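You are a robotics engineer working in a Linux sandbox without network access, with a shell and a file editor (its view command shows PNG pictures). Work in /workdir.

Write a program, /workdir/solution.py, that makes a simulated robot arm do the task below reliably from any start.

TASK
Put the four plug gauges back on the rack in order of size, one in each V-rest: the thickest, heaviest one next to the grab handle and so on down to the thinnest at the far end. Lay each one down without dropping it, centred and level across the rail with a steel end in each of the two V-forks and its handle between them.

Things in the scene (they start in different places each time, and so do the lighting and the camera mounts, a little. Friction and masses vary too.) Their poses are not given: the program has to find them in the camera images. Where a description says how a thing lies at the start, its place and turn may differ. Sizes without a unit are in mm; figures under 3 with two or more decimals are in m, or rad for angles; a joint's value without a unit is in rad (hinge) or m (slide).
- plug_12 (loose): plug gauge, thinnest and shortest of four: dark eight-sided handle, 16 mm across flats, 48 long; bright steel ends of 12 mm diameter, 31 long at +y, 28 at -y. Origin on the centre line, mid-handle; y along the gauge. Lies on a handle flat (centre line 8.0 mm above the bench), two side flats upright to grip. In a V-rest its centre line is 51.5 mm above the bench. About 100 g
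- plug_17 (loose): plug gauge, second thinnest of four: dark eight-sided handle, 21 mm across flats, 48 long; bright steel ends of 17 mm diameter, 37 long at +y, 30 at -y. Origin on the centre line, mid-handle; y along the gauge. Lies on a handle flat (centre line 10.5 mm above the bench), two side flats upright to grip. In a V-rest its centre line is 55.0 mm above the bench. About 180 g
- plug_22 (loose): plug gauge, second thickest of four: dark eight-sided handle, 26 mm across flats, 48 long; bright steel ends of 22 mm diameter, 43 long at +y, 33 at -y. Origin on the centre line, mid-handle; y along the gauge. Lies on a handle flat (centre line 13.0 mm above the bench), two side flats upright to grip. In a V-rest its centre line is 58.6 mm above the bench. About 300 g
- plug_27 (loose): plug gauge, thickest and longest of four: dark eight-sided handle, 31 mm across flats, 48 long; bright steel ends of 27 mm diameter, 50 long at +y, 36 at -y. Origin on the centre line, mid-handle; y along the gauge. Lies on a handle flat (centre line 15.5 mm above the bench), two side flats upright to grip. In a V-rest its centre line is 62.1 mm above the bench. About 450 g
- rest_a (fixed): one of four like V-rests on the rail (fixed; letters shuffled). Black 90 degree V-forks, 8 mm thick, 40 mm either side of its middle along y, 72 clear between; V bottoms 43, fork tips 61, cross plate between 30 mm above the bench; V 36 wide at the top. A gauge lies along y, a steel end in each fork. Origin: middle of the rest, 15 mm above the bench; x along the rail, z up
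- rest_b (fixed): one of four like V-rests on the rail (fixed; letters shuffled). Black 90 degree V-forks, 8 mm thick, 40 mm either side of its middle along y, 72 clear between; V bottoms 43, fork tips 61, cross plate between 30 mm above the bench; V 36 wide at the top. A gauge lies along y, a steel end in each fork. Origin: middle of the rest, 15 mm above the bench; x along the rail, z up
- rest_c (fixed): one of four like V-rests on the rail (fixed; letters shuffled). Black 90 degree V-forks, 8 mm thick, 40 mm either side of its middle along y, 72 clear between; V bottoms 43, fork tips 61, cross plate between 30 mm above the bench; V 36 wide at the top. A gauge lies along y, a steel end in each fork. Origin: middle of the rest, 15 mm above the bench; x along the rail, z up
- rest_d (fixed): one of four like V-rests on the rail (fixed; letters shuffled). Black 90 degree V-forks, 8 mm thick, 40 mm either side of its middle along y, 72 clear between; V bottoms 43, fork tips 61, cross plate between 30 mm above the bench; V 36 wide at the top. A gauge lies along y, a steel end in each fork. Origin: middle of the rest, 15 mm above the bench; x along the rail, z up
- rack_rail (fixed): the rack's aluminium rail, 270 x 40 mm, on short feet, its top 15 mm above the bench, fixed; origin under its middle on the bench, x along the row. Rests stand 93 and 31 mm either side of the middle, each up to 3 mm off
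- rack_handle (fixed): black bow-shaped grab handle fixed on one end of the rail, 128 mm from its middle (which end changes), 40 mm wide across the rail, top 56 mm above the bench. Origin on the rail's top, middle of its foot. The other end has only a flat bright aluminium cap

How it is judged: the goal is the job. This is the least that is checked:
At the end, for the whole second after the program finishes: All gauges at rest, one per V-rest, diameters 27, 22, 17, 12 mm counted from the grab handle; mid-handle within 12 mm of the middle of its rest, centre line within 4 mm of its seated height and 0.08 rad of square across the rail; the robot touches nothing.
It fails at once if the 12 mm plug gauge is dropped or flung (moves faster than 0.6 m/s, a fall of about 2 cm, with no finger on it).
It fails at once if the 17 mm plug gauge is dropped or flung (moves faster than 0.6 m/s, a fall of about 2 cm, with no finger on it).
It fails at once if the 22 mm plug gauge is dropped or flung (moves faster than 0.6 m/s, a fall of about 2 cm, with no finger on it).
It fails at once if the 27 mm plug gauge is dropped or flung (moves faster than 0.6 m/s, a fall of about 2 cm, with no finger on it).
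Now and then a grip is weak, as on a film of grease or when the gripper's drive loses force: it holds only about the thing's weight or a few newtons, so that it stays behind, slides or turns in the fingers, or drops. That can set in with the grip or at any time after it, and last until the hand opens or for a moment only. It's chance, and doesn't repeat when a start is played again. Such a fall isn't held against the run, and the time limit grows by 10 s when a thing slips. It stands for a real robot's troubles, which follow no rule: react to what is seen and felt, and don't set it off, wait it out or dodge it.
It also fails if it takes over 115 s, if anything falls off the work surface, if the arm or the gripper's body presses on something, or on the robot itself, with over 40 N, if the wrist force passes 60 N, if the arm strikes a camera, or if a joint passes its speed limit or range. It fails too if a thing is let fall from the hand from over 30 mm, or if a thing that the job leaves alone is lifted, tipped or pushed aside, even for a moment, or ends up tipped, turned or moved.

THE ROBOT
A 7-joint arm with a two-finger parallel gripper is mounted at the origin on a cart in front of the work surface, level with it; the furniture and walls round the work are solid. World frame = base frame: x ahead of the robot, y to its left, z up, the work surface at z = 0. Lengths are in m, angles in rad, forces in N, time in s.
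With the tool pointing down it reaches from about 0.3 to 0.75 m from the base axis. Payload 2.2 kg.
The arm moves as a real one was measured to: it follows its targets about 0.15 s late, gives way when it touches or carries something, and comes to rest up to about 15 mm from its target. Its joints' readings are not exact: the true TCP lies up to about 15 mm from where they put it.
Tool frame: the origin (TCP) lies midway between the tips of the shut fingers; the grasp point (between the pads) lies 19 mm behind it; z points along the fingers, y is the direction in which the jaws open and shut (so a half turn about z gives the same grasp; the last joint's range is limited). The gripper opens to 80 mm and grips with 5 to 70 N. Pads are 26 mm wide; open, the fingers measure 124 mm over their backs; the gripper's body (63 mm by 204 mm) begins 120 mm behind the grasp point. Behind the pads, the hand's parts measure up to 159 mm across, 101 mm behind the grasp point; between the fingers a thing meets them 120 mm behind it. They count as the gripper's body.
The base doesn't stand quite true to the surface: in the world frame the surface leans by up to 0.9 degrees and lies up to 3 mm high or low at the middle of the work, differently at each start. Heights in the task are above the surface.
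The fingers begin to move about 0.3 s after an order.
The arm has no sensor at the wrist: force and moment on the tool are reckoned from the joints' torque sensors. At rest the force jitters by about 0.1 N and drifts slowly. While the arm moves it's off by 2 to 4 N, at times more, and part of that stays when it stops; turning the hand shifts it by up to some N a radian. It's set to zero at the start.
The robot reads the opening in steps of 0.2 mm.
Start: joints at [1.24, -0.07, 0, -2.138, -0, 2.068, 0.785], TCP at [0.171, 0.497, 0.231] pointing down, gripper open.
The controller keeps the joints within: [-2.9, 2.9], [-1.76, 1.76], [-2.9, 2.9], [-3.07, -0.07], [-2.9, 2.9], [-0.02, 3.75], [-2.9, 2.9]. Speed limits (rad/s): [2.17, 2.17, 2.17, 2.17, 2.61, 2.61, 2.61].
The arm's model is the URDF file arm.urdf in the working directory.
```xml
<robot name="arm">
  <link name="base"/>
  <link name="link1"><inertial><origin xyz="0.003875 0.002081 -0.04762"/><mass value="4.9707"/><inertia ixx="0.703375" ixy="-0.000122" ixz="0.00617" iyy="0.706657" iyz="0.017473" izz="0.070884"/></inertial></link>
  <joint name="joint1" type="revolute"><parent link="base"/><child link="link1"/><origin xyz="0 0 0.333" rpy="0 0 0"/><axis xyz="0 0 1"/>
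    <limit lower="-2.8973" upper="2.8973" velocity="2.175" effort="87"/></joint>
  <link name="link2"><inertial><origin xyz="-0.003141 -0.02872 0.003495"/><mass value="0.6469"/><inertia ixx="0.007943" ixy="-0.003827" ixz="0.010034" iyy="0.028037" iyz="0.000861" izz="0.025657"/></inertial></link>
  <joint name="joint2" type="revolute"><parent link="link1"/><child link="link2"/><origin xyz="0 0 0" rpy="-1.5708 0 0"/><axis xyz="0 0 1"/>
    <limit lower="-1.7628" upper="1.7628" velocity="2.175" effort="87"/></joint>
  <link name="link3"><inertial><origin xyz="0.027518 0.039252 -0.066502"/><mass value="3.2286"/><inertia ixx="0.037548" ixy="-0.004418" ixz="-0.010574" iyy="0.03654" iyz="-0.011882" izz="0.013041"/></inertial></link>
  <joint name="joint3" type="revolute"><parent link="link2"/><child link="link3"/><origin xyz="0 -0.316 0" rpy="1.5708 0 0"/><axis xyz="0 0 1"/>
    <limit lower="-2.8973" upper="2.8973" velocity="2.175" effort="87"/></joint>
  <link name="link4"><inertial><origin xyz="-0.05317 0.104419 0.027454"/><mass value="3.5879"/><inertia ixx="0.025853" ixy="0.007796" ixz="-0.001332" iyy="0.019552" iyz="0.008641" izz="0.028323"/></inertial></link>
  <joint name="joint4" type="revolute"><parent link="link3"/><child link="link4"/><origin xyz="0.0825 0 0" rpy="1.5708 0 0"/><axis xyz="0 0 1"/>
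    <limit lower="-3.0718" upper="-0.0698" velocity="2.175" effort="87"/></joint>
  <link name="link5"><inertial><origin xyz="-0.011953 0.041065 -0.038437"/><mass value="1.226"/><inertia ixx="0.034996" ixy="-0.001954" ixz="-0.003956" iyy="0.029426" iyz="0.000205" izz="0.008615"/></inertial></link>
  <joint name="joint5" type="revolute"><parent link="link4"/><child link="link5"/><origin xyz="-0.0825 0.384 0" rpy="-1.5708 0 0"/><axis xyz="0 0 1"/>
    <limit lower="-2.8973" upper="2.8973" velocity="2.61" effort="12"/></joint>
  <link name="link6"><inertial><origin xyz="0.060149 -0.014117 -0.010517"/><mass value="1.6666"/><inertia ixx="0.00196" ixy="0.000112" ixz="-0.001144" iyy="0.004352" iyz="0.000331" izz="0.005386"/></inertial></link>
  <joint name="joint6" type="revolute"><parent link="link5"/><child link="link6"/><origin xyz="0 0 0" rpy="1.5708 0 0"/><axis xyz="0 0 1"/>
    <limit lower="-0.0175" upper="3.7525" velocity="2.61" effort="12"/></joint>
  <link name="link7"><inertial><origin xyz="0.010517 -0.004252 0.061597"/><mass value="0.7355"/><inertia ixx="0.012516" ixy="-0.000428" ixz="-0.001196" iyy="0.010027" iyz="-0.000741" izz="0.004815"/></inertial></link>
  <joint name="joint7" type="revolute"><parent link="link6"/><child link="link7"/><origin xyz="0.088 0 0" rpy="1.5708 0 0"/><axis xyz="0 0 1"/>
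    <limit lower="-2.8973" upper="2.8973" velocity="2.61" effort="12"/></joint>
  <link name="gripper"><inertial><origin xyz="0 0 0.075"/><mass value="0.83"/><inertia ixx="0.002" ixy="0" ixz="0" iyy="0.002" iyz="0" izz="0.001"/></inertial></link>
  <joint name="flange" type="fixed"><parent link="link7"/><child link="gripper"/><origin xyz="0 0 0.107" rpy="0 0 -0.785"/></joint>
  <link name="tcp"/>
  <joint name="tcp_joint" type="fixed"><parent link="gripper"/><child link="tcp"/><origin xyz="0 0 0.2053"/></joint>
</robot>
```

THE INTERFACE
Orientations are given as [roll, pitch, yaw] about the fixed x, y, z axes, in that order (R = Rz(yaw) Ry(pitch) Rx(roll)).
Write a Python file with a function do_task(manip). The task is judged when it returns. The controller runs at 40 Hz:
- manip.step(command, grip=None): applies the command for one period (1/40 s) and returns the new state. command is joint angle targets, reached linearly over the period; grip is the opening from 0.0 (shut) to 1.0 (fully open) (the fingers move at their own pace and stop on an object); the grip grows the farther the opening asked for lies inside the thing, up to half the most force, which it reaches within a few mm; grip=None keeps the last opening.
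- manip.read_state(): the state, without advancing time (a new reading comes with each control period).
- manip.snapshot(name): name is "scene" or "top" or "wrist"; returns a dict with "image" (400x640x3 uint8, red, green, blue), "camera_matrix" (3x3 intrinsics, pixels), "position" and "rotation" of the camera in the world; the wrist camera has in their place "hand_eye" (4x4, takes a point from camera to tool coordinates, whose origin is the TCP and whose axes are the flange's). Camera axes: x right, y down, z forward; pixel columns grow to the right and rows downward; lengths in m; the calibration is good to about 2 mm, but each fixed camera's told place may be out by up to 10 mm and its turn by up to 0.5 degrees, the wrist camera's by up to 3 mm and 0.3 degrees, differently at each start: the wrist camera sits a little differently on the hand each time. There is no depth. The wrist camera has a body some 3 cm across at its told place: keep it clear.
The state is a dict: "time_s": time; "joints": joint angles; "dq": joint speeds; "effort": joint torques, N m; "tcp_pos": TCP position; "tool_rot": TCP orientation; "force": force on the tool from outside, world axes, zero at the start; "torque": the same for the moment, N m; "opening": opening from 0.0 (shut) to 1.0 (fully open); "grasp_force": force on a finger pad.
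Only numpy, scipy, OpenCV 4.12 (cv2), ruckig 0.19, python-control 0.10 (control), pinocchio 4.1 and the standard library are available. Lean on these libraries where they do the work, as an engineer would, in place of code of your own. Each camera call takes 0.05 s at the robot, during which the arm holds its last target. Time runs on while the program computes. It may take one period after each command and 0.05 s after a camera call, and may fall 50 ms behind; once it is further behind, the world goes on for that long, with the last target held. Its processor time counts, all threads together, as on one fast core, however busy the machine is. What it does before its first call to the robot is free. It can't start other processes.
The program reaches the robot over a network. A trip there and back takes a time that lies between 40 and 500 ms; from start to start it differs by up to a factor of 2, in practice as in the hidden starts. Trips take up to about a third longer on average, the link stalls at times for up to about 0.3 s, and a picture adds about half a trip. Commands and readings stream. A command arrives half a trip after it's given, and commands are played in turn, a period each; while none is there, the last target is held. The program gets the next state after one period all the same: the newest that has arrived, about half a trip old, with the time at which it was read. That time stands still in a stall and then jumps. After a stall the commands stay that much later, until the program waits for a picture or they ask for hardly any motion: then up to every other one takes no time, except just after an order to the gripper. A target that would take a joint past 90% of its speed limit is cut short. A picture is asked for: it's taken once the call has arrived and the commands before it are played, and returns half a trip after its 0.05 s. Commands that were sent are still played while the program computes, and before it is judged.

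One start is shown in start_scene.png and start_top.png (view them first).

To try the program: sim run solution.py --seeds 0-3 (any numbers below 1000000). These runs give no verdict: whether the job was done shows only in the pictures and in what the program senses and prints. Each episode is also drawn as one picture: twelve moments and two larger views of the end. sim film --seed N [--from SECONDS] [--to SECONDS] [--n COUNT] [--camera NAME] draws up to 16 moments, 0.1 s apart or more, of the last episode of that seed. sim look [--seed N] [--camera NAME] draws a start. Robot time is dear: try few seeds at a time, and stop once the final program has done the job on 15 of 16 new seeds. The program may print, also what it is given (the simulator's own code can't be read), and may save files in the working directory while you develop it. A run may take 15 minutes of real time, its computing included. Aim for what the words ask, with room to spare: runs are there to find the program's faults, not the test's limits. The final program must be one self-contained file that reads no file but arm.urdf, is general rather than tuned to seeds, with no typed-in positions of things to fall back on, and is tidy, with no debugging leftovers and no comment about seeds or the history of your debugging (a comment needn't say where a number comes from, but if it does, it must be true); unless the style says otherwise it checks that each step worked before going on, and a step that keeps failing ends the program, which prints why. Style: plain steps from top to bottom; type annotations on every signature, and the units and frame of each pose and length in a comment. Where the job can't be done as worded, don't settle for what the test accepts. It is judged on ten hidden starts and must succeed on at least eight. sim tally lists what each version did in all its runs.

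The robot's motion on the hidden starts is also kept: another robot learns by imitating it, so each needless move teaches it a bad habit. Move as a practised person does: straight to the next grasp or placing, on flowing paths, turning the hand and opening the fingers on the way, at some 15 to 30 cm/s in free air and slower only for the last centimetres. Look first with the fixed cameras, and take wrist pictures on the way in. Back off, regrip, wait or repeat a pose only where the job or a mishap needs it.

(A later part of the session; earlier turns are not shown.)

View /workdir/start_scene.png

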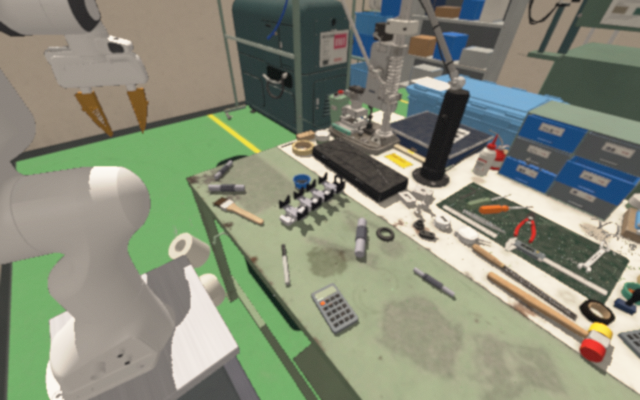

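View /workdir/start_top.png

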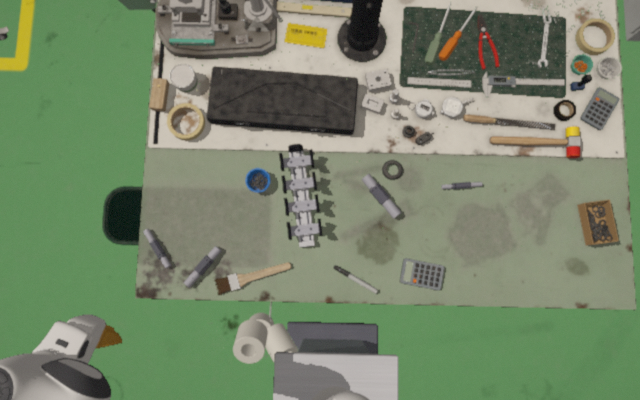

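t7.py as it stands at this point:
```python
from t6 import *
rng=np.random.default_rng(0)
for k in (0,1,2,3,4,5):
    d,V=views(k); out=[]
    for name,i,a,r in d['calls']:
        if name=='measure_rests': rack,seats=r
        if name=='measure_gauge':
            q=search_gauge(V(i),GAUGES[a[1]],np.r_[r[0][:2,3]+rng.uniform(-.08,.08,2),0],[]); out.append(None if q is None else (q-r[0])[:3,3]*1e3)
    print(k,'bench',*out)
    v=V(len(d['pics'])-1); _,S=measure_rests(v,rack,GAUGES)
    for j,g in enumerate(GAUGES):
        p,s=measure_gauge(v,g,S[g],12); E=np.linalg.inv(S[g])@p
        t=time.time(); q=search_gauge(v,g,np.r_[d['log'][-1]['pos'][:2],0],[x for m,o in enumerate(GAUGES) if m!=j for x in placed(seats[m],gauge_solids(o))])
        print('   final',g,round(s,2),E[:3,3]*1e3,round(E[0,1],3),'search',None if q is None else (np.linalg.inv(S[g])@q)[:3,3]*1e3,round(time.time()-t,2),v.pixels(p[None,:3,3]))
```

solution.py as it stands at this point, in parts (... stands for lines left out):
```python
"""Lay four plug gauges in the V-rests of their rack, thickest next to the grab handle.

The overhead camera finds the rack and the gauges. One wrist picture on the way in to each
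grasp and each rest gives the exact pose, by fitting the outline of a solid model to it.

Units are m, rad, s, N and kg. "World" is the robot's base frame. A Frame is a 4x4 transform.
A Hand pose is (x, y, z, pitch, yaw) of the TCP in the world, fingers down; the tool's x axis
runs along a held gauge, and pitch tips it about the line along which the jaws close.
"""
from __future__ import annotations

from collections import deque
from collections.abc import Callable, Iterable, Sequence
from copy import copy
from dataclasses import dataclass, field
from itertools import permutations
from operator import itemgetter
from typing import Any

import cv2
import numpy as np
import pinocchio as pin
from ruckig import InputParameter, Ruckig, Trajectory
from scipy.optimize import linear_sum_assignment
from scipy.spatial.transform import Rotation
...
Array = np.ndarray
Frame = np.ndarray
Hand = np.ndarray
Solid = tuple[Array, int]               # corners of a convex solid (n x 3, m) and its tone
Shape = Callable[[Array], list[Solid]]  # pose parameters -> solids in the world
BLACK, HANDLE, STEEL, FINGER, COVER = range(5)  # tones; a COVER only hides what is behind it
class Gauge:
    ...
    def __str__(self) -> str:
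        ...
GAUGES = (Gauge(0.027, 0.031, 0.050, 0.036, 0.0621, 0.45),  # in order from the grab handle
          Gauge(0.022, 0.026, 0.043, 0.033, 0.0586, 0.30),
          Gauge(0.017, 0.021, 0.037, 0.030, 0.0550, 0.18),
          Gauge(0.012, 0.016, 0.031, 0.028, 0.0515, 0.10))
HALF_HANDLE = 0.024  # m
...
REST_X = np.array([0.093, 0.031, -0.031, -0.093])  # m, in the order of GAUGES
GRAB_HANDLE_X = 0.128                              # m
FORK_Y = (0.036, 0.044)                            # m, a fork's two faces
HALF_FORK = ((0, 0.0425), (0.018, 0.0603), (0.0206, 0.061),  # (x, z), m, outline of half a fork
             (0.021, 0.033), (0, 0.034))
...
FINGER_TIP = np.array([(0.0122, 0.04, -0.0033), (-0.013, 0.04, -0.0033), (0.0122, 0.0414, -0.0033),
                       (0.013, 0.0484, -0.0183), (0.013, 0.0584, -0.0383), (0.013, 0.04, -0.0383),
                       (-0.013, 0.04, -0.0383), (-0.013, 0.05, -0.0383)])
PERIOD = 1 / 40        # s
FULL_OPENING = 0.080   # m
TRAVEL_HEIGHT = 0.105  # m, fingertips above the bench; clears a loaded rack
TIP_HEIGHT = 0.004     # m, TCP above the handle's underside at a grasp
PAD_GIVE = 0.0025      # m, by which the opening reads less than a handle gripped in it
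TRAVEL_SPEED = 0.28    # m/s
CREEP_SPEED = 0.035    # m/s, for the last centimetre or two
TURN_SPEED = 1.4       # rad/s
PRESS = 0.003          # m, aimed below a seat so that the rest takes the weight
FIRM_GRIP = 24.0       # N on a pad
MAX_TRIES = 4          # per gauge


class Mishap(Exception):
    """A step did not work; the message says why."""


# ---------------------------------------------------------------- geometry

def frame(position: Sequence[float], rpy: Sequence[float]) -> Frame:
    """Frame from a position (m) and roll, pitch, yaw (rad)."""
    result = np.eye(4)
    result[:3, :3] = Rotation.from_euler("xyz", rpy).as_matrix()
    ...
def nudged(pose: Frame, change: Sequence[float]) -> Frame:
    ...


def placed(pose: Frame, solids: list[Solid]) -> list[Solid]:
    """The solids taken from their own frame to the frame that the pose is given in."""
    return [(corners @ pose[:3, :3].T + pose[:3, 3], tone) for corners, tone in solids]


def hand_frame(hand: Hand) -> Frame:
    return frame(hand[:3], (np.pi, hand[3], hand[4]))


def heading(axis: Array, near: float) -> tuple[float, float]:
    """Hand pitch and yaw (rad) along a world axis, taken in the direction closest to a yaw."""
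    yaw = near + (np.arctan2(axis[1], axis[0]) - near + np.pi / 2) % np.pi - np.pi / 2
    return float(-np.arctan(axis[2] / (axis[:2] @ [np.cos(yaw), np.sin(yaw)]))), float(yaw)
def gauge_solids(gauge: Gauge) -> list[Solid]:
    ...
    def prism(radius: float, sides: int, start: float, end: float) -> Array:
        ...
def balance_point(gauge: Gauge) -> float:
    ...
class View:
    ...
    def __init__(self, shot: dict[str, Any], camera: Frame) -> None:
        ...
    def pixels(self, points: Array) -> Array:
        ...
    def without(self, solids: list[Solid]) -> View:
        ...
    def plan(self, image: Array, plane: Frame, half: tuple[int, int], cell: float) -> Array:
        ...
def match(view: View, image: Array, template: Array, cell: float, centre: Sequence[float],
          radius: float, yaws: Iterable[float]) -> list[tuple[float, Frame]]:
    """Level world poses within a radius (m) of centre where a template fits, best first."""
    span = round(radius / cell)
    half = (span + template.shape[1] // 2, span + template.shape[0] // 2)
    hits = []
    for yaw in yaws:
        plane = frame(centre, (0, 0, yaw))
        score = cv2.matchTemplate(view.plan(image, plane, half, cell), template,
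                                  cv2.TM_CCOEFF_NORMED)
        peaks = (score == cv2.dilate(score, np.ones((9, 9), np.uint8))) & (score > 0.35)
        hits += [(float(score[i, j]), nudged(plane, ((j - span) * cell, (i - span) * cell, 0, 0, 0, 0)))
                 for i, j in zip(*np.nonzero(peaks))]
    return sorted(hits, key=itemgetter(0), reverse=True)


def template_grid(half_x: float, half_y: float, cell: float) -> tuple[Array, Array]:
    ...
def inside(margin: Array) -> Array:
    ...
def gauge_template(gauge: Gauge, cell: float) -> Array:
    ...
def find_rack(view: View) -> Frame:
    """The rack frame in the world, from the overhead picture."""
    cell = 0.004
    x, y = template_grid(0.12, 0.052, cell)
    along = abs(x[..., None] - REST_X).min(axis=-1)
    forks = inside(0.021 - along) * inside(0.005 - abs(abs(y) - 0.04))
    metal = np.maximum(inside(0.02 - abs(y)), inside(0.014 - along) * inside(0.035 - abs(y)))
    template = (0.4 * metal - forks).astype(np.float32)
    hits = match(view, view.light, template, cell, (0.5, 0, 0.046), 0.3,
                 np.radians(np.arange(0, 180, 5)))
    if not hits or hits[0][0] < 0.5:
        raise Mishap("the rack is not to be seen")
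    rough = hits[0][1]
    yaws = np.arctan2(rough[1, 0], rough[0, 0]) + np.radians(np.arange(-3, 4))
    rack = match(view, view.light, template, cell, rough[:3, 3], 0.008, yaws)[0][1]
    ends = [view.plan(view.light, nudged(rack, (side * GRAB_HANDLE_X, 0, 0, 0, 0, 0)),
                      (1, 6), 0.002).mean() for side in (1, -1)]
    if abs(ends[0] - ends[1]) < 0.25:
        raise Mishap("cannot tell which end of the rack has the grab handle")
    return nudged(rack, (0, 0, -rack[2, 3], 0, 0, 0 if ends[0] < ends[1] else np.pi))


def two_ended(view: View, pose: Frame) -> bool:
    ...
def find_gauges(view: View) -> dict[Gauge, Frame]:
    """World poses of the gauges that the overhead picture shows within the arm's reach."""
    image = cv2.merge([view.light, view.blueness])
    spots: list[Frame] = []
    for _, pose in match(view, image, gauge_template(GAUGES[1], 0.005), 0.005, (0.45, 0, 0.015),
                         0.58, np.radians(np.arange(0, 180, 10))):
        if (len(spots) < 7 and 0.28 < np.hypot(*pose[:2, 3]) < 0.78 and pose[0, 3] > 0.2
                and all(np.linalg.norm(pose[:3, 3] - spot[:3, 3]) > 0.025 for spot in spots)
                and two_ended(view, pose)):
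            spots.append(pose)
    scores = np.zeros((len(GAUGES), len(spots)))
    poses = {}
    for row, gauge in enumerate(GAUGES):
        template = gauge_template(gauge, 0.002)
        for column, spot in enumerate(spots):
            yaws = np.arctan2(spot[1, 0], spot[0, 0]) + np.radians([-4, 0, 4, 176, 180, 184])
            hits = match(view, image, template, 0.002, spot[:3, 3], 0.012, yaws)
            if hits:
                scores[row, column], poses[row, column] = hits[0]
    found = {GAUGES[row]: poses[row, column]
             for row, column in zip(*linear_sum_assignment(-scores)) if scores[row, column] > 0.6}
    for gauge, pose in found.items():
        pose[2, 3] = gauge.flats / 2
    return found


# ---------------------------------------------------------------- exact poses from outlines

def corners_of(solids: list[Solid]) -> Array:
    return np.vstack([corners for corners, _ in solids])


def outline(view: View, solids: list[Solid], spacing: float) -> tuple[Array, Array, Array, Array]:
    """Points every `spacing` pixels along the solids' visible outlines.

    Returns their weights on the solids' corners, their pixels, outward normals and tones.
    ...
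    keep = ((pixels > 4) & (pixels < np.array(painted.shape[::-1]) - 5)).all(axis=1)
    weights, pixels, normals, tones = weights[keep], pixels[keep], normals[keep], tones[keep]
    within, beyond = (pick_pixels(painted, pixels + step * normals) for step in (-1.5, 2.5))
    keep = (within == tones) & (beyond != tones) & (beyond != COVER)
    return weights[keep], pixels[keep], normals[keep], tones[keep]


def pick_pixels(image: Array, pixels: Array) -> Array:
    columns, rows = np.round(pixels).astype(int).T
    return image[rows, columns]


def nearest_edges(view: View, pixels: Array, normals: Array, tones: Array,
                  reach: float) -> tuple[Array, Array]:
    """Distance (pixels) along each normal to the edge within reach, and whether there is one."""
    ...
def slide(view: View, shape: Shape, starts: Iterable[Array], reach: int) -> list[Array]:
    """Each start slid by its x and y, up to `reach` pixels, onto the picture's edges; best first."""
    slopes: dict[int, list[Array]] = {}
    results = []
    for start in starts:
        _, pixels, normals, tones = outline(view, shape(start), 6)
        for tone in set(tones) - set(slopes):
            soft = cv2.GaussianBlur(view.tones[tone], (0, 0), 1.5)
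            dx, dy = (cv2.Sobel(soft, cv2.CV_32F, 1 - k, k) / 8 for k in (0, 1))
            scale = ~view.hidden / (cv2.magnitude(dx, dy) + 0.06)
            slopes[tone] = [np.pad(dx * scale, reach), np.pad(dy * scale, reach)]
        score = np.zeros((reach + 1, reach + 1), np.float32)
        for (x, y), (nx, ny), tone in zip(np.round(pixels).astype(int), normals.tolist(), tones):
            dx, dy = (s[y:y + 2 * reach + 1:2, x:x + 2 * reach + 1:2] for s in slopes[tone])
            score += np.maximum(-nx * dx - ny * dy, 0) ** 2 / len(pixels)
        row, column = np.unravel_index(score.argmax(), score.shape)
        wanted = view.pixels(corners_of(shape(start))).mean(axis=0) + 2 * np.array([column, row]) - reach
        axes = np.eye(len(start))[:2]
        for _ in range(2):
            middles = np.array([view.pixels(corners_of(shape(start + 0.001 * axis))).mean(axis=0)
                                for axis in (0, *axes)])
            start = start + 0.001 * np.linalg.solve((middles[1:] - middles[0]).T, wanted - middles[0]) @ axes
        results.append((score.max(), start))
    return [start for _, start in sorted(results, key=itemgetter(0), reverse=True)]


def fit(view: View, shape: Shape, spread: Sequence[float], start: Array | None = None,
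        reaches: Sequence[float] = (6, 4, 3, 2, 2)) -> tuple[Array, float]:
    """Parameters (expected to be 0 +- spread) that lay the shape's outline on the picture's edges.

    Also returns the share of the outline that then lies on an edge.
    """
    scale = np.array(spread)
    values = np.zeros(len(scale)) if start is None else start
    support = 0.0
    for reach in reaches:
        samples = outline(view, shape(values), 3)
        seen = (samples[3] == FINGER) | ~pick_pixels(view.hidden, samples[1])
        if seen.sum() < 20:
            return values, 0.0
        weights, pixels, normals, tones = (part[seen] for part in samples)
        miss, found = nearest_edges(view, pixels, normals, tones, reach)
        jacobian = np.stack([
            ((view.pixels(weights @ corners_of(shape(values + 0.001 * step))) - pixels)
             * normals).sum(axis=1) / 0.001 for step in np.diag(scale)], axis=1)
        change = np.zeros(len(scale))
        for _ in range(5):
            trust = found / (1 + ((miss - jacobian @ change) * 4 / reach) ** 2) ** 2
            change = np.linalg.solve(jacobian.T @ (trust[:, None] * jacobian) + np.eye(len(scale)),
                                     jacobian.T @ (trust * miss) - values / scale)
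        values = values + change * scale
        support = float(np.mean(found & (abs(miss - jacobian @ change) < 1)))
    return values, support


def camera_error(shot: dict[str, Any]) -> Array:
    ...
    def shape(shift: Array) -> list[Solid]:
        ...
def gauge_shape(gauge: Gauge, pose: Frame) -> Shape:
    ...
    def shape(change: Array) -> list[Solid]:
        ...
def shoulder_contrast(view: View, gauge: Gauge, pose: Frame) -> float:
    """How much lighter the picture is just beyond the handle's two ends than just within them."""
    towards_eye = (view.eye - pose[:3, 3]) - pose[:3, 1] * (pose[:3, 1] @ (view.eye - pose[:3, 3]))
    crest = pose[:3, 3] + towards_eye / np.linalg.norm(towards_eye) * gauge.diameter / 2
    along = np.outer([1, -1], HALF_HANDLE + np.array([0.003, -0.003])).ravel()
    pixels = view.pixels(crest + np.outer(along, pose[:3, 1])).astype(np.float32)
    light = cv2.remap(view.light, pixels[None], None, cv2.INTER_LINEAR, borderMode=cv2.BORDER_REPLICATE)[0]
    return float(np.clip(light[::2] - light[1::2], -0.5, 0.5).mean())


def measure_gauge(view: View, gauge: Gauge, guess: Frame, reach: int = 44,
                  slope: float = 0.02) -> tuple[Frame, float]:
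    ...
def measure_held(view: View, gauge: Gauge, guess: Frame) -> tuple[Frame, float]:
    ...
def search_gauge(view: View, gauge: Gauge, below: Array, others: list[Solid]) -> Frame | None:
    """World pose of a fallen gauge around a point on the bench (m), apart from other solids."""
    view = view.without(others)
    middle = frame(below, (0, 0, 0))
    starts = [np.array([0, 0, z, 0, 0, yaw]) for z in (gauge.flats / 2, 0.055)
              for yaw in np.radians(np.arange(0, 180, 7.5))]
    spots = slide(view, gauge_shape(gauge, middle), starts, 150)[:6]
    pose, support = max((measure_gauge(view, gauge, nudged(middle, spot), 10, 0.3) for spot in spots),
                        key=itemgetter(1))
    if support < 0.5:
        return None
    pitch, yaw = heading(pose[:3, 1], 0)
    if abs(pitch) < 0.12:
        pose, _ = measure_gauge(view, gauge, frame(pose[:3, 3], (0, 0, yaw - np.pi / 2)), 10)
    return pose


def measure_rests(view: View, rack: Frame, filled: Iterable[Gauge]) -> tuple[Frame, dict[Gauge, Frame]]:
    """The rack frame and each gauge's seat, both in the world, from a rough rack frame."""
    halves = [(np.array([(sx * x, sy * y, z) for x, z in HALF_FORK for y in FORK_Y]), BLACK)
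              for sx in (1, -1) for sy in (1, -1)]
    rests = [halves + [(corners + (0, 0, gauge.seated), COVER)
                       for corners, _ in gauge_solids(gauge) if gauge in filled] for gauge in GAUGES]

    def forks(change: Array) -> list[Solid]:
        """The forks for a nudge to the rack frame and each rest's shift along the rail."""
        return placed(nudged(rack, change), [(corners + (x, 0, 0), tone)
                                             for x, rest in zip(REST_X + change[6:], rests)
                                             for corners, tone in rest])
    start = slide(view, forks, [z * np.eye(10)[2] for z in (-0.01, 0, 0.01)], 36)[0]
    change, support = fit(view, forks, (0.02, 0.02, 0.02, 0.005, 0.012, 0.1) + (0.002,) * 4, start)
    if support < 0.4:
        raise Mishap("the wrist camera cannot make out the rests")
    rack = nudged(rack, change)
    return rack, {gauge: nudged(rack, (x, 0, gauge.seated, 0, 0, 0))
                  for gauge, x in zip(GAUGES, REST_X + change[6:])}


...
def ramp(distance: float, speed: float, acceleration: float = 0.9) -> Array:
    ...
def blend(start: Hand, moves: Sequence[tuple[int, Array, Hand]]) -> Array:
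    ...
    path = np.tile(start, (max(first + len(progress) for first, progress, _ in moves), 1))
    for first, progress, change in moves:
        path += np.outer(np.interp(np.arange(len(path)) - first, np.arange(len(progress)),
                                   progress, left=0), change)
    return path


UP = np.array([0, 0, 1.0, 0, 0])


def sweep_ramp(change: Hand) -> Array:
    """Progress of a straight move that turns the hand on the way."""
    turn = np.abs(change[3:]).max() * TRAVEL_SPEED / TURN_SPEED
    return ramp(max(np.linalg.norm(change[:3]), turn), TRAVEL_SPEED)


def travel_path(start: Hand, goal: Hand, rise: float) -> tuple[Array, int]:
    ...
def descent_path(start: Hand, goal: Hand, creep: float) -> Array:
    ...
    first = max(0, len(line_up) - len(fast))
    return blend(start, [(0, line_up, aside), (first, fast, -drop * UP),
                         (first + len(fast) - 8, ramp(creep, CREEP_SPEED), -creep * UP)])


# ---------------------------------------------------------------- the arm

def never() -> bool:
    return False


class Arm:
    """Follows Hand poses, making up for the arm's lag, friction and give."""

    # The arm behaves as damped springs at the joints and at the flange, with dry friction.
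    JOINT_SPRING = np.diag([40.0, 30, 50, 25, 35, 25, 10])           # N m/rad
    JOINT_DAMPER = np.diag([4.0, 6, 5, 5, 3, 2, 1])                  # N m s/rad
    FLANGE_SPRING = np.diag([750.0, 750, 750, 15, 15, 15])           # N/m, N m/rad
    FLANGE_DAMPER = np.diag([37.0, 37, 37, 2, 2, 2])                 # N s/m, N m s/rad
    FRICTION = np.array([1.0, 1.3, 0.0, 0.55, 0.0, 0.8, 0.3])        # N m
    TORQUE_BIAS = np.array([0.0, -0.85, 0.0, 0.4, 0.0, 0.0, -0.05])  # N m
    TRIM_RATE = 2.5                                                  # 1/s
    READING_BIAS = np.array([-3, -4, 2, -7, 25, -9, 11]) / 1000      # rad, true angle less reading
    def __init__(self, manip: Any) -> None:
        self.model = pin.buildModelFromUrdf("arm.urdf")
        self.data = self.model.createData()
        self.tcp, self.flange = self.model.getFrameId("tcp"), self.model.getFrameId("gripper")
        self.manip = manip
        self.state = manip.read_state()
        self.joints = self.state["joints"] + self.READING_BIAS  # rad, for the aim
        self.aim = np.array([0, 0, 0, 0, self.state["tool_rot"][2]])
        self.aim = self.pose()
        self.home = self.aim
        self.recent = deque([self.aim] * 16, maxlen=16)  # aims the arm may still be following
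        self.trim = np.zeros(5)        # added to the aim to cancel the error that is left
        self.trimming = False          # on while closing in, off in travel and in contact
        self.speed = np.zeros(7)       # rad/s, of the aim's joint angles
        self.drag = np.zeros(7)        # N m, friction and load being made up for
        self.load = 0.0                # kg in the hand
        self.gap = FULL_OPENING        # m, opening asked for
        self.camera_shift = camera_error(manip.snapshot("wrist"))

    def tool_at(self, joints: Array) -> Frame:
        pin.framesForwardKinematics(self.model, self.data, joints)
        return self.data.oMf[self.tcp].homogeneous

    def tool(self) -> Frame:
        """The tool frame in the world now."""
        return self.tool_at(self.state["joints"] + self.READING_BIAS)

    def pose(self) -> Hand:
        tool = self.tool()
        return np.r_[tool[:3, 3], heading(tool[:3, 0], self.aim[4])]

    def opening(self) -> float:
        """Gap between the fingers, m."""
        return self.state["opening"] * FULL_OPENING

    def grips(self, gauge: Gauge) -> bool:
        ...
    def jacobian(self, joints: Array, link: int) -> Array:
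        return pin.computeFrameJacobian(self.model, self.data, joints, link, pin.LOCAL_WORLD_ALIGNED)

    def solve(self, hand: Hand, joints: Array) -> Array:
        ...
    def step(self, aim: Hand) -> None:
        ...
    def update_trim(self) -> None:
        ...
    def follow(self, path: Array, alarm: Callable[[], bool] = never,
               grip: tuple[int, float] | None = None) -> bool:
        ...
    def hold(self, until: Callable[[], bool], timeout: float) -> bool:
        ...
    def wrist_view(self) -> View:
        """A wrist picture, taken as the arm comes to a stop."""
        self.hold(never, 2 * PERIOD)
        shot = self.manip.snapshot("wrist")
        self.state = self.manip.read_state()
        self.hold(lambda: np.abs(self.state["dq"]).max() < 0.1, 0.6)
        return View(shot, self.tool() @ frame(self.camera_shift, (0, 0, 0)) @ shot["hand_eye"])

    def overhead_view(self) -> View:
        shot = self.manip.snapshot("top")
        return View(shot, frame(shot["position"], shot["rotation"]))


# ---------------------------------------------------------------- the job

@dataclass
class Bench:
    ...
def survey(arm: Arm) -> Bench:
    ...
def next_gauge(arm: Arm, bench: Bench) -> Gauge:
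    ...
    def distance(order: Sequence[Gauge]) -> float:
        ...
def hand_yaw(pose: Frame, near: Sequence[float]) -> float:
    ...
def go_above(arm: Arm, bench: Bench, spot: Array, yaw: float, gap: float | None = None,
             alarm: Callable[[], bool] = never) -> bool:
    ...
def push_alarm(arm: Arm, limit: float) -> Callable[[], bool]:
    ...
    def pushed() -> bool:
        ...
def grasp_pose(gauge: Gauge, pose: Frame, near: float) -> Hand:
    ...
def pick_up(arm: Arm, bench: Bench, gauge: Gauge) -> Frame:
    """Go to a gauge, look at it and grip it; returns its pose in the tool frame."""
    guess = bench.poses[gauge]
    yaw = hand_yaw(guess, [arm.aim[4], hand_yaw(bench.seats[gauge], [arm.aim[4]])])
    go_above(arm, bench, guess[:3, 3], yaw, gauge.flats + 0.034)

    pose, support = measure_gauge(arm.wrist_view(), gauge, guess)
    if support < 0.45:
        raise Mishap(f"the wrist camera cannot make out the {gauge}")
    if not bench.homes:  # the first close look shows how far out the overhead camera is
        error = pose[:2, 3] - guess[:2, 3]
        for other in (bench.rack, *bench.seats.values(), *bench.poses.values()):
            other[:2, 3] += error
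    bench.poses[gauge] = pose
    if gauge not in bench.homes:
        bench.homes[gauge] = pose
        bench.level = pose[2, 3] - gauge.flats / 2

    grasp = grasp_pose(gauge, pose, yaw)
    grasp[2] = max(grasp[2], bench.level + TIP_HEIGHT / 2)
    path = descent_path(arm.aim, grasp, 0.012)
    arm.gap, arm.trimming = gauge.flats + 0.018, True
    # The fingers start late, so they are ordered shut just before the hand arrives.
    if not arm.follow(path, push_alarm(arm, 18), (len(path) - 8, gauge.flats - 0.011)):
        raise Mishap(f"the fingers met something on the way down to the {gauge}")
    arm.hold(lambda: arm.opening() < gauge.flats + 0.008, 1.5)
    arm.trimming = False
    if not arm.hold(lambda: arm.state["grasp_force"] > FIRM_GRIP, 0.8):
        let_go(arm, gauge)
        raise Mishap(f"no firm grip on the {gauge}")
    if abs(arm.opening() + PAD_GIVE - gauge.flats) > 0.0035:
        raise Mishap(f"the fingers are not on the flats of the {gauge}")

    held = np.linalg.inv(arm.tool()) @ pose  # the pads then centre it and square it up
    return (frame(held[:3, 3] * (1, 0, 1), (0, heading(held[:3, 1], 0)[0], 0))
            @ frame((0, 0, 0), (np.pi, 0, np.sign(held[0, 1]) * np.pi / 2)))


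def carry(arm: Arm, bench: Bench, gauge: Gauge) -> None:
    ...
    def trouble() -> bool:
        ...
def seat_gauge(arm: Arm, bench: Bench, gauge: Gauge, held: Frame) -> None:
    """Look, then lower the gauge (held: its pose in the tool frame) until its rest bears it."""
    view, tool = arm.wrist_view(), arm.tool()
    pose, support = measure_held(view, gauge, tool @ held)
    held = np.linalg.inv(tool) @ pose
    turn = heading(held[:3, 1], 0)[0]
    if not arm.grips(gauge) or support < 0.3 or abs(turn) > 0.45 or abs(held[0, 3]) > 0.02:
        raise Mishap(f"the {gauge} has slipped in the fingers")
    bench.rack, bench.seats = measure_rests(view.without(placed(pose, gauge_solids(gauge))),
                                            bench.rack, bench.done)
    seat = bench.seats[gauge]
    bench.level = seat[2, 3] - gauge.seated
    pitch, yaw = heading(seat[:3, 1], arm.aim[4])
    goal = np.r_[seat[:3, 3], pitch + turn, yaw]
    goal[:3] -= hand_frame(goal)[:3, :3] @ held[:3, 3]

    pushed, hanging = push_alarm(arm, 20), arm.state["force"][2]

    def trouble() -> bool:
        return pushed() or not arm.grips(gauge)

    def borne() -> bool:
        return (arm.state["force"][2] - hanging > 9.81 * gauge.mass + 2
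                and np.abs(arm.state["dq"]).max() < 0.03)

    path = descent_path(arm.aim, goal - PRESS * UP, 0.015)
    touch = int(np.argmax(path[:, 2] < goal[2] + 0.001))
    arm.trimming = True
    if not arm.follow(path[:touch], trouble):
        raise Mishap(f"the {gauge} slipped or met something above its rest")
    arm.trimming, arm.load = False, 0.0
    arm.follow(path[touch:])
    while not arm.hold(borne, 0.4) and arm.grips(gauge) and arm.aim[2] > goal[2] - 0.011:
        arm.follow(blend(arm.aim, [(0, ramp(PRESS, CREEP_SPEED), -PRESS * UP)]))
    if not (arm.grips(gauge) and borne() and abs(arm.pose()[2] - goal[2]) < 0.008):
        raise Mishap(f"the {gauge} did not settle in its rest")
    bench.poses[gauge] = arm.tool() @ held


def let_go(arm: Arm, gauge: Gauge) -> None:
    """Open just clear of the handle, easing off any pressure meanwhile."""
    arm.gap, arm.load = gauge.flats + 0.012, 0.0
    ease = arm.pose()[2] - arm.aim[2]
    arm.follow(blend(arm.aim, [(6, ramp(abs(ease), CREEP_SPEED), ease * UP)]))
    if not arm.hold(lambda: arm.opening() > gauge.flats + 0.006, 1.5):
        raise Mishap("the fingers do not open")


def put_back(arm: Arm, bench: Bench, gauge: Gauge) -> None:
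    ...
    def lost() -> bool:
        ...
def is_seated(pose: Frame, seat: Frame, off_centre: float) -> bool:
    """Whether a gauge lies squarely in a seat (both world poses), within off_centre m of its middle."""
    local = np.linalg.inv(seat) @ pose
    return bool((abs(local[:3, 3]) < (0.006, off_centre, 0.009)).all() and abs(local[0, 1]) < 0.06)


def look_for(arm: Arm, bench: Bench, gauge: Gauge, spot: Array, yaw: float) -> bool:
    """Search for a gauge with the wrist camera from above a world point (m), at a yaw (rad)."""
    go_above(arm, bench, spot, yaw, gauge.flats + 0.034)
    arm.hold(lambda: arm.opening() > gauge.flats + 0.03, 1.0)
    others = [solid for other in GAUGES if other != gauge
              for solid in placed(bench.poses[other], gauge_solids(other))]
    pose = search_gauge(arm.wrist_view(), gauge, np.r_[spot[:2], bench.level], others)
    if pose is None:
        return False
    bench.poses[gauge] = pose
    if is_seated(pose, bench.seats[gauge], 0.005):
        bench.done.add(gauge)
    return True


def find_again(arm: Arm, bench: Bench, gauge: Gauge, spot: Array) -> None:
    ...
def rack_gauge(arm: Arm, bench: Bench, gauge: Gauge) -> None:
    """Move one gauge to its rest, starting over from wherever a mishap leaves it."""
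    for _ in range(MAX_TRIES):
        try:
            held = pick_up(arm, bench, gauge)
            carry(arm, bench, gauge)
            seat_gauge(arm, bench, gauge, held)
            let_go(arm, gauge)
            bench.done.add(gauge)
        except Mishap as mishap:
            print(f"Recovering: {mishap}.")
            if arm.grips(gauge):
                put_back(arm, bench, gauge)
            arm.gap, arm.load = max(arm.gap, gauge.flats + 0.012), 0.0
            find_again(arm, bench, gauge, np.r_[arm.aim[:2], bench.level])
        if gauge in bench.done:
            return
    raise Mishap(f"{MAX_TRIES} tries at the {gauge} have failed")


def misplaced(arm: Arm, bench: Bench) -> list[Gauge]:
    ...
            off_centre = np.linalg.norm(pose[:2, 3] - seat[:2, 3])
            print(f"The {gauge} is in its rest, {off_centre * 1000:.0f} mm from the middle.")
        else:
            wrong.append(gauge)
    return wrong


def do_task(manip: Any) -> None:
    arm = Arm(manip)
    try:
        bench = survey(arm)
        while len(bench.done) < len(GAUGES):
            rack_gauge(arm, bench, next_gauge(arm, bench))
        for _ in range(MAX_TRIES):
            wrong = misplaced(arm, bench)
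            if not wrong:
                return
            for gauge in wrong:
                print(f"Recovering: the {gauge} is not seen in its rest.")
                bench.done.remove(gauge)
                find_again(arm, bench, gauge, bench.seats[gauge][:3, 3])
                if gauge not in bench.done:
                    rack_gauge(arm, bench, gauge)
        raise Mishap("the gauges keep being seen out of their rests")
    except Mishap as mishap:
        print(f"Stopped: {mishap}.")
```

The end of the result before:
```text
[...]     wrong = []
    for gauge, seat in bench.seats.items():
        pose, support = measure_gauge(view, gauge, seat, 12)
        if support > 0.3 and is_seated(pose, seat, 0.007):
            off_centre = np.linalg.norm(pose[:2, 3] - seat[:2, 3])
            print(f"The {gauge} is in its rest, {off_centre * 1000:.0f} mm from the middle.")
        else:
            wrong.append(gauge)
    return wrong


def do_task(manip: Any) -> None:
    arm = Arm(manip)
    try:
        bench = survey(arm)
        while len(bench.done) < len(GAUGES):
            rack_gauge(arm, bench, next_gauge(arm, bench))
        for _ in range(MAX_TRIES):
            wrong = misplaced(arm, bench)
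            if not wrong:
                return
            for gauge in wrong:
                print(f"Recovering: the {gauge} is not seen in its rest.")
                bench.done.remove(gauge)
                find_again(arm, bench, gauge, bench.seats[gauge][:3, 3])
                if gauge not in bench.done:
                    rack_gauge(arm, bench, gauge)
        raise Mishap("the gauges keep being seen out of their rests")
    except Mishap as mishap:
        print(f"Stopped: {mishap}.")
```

```bash
cd /workdir; python - <<'E'
s=open('solution.py').read()
def rep(a,b):
    global s
    assert a in s,a
    s=s.replace(a,b)
rep('''    if not (arm.grips(gauge) and borne() and abs(arm.pose()[2] - goal[2]) < 0.008):
        raise Mishap(f"the {gauge} did not settle in its rest")
    bench.poses[gauge] = arm.tool() @ held
''','''    if arm.pose()[2] > goal[2] + 0.008:
        raise Mishap(f"the {gauge} stopped short of its seat")
    if not (arm.grips(gauge) and borne()):
        let_go(arm, gauge)
        raise Mishap(f"the {gauge} was not felt to settle in its rest")
    bench.poses[gauge] = arm.tool() @ held
''')
rep('''MAX_TRIES = 4          # per gauge
''','''MAX_TRIES = 4          # per gauge

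# Gap between the fingers beyond the handle's width, m.
GAP_TO_LOOK, GAP_TO_APPROACH, GAP_TO_GRIP, GAP_TO_RELEASE = 0.034, 0.018, -0.011, 0.012

UP = np.array([0, 0, 1.0, 0, 0])  # change of a Hand pose by 1 m along world z
''')
rep('''UP = np.array([0, 0, 1.0, 0, 0])


def sweep''','def sweep')
rep("gauge.flats + 0.034","gauge.flats + GAP_TO_LOOK"); rep("gauge.flats + 0.018","gauge.flats + GAP_TO_APPROACH")
rep("gauge.flats - 0.011","gauge.flats + GAP_TO_GRIP"); rep("gauge.flats + 0.012","gauge.flats + GAP_TO_RELEASE")
rep("arm.opening() > gauge.flats + 0.03, 1.0","arm.opening() > arm.gap - 0.004, 1.0")
rep("gauge.flats + 0.006, 1.5","gauge.flats + GAP_TO_RELEASE / 2, 1.5"); rep("gauge.flats + 0.008, 1.5","gauge.flats + GAP_TO_APPROACH / 2, 1.5")
rep('''        hits += [(float(score[i, j]), nudged(plane, ((j - span) * cell, (i - span) * cell, 0, 0, 0, 0)))
                 for i, j in zip(*np.nonzero(peaks))]
''','''        for row, column in zip(*np.nonzero(peaks)):
            offset = ((column - span) * cell, (row - span) * cell, 0, 0, 0, 0)
            hits.append((float(score[row, column]), nudged(plane, offset)))
''')
rep("Each start slid by its x and y, up to `reach` pixels, onto the picture's edges; best first.","Each start slid by its x and y, up to `reach` pixels, onto the edges seen; best first.")
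rep('''        wanted = view.pixels(corners_of(shape(start))).mean(axis=0) + 2 * np.array([column, row]) - reach
        axes = np.eye(len(start))[:2]
        for _ in range(2):
            middles = np.array([view.pixels(corners_of(shape(start + 0.001 * axis))).mean(axis=0)
                                for axis in (0, *axes)])
            start = start + 0.001 * np.linalg.solve((middles[1:] - middles[0]).T, wanted - middles[0]) @ axes
''','''        wanted = middle(start) + 2 * np.array([column, row]) - reach
        steps = 0.001 * np.eye(len(start))[:2]  # m, along x and y
        for _ in range(2):
            moves = np.stack([middle(start + step) - middle(start) for step in steps], axis=1)
            start = start + np.linalg.solve(moves, wanted - middle(start)) @ steps
''')
rep('''    slopes: dict[int''','''    def middle(values: Array) -> Array:
        return view.pixels(corners_of(shape(values))).mean(axis=0)

    slopes: dict[int''')
rep('''    light = cv2.remap(view.light, pixels[None], None, cv2.INTER_LINEAR, borderMode=cv2.BORDER_REPLICATE)[0]''','''    light = cv2.remap(view.light, pixels[None], None, cv2.INTER_LINEAR,
                      borderMode=cv2.BORDER_REPLICATE)[0]''')
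rep('''    pose, support = max((measure_gauge(view, gauge, nudged(middle, spot), 10, 0.3) for spot in spots),
                        key=itemgetter(1))
''','''    fits = [measure_gauge(view, gauge, nudged(middle, spot), 10, 0.3) for spot in spots]
    pose, support = max(fits, key=itemgetter(1))
''')
rep("    if abs(pitch) < 0.12:\n","    if abs(pitch) < 0.12:  # rad; it lies level, and knowing so sharpens the height\n")
rep("def measure_rests(view: View, rack: Frame, filled: Iterable[Gauge]) -> tuple[Frame, dict[Gauge, Frame]]:","def measure_rests(view: View, rack: Frame,\n                  filled: Collection[Gauge]) -> tuple[Frame, dict[Gauge, Frame]]:")
rep("import Callable, Iterable","import Callable, Collection, Iterable")
rep("for corners, _ in gauge_solids(gauge) if gauge in filled] for gauge in GAUGES]","for corners, _ in gauge_solids(gauge) if gauge in filled]\n             for gauge in GAUGES]")
rep("        return pin.computeFrameJacobian(self.model, self.data, joints, link, pin.LOCAL_WORLD_ALIGNED)",'        """Jacobian of a link\'s frame in world axes."""\n        return pin.computeFrameJacobian(self.model, self.data, joints, link,\n                                        pin.LOCAL_WORLD_ALIGNED)')
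rep("Whether a gauge lies squarely in a seat (both world poses), within off_centre m of its middle.","Whether a gauge lies squarely in a seat (world poses), at most off_centre m along it.")
rep('''def hand_frame(hand: Hand) -> Frame:
''','''def hand_frame(hand: Hand) -> Frame:
    """The tool frame in the world for a Hand pose."""
''')
rep('''def corners_of(solids: list[Solid]) -> Array:
''','''def corners_of(solids: list[Solid]) -> Array:
    """All the solids' corners (n x 3, m)."""
''')
rep('''def pick_pixels(image: Array, pixels: Array) -> Array:
''','''def pick_pixels(image: Array, pixels: Array) -> Array:
    """The image's values at the nearest whole pixels."""
''')
rep('''    def tool_at(self, joints: Array) -> Frame:
''','''    def tool_at(self, joints: Array) -> Frame:
        """The tool frame in the world for true joint angles (rad)."""
''')
rep('''    def pose(self) -> Hand:
''','''    def pose(self) -> Hand:
        """The Hand pose now."""
''')
rep('''    def overhead_view(self) -> View:
''','''    def overhead_view(self) -> View:
        """A picture from the fixed camera above the bench."""
''')
rep('''def never() -> bool:
''','''def never() -> bool:
    """The condition that is never met."""
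''')
rep('''def do_task(manip: Any) -> None:
''','''def do_task(manip: Any) -> None:
    """Survey the bench, rack the gauges one by one, and check the rack."""
''')
rep('''        self.aim = self.pose()
        self.home = self.aim
''','''        self.aim = self.pose()         # Hand pose being aimed for
        self.home = self.aim           # Hand pose clear of the overhead camera's view of the bench
''')
rep("        self.camera_shift = camera_error(manip.snapshot(\"wrist\"))","        self.camera_shift = camera_error(manip.snapshot(\"wrist\"))  # m, tool frame")
rep('''    hits = match(view, view.light, template, cell, (0.5, 0, 0.046), 0.3,
                 np.radians(np.arange(0, 180, 5)))''','''    ahead = (0.5, 0, 0.046)  # m, world: middle of the arm's reach, at the forks' height
    hits = match(view, view.light, template, cell, ahead, 0.3, np.radians(np.arange(0, 180, 5)))''')
rep('''    for _, pose in match(view, image, gauge_template(GAUGES[1], 0.005), 0.005, (0.45, 0, 0.015),
                         0.58, np.radians(np.arange(0, 180, 10))):''','''    ahead = (0.45, 0, 0.015)  # m, world: middle of the searched area, at a gauge's height
    for _, pose in match(view, image, gauge_template(GAUGES[1], 0.005), 0.005, ahead, 0.58,
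                         np.radians(np.arange(0, 180, 10))):''')
rep("    cell = 0.004\n","    cell = 0.004  # m\n")
rep('''    Also returns the share of the outline that then lies on an edge.''','''    Parameters are shifts (m) and turns (rad); reaches are the search ranges (pixels) of the rounds.
    Also returns the support: the share of the outline that then lies on an edge.''')
rep('''runs along a held gauge, and pitch tips it about the line along which the jaws close.
''','''runs along a held gauge, and pitch tips it about the line along which the jaws close.
A nudge is (x, y, z, rx, ry, rz), in m and rad, along and about a frame's own axes.
''')
open('solution.py','w').write(s)
E
awk 'length>100{print FNR": "length}' solution.py; python t7.py | grep bench
rm -f pics/look_*; for s in $(seq 100 159); do f=$(sim look --seed $s --camera top | awk '{print $2}'); mv $f data/l$s.png; done
cat > t11.py <<'E'
import solution as S, pickle, cv2, numpy as np
np.set_printoptions(precision=2,suppress=True,linewidth=170)
s=pickle.load(open('data/a4.pkl','rb'))['top']; o=S.linear_sum_assignment; sc=[]
S.linear_sum_assignment=lambda m:(sc.append(-m),o(m))[1]; ims=[]
from itertools import permutations
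for k in range(100,160):
    s['image']=cv2.imread(f'data/l{k}.png')[...,::-1].copy(); v=S.View(s,S.frame(s['position'],s['rotation']))
    r=S.find_rack(v); g=S.find_gauges(v); m=sc[-1]; tot=sorted((sum(m[i,j] for i,j in enumerate(p)) for p in permutations(range(m.shape[1]),4)),reverse=True)+[0,0]
    e=[v.plan(v.light,S.nudged(r,(sd*.128,0,.046,0,0,0)),(1,6),.002).mean() for sd in (1,-1)]
    print(k,len(g),m.shape[1],'min',m[o(-m)].min().round(2),'margin',round(tot[0]-tot[1],2),'handle',round(e[1]-e[0],2),end=' | ' if k%2==0 else '\n')
E
python t11.py
```

```text
0 bench [-0.  0.  0.] [-2.2  2.   0.4] [ 0.  0. -0.] [ 0.1 -0.2 -0.3]
1 bench [0.  0.  0.3] [ 0.1 -0.3 -0.6] [-0.  -0.  -0.2] [-0.   0.   0.1]
2 bench [-0.1 -0.  -0.5] [-0.   0.1  0.1] [ 0.  -0.  -0.1] [-0.  -0.1 -0.4]
3 bench [0.  0.  0.2] [ 0.1 -0.  -0. ] [0. 0. 0.] [ 0.1 -0.1 -0.8]
4 bench [ 0.  -0.  -0.2] [-0.   0.   0.3] [0.  0.  0.1] [ 0.  -0.1  0.6]
5 bench [-0.  -0.  -0.1] [-0.  -0.  -0.2] [-0. -0. -0.] [-0.  -0.1 -0.1]
100 4 7 min 0.75 margin 0.07 handle 0.85 | 101 4 7 min 0.71 margin 0.07 handle 0.41
102 4 7 min 0.82 margin 0.09 handle 0.98 | 103 4 7 min 0.69 margin 0.07 handle 1.41
104 4 7 min 0.85 margin 0.1 handle 1.44 | 105 4 7 min 0.85 margin 0.11 handle 1.41
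106 4 7 min 0.77 margin 0.09 handle 0.32 | 107 4 7 min 0.88 margin 0.09 handle 0.41
108 4 7 min 0.86 margin 0.09 handle 1.34 | 109 4 7 min 0.84 margin 0.09 handle 1.11
Traceback (most recent call last):
  File "/workdir/t11.py", line 8, in <module>
    r=S.find_rack(v); g=S.find_gauges(v); m=sc[-1]; tot=sorted((sum(m[i,j] for i,j in enumerate(p)) for p in permutations(range(m.shape[1]),4)),reverse=True)+[0,0]
  File "/workdir/solution.py", line 245, in find_rack
    raise Mishap("cannot tell which end of the rack has the grab handle")
solution.Mishap: cannot tell which end of the rack has the grab handle
```

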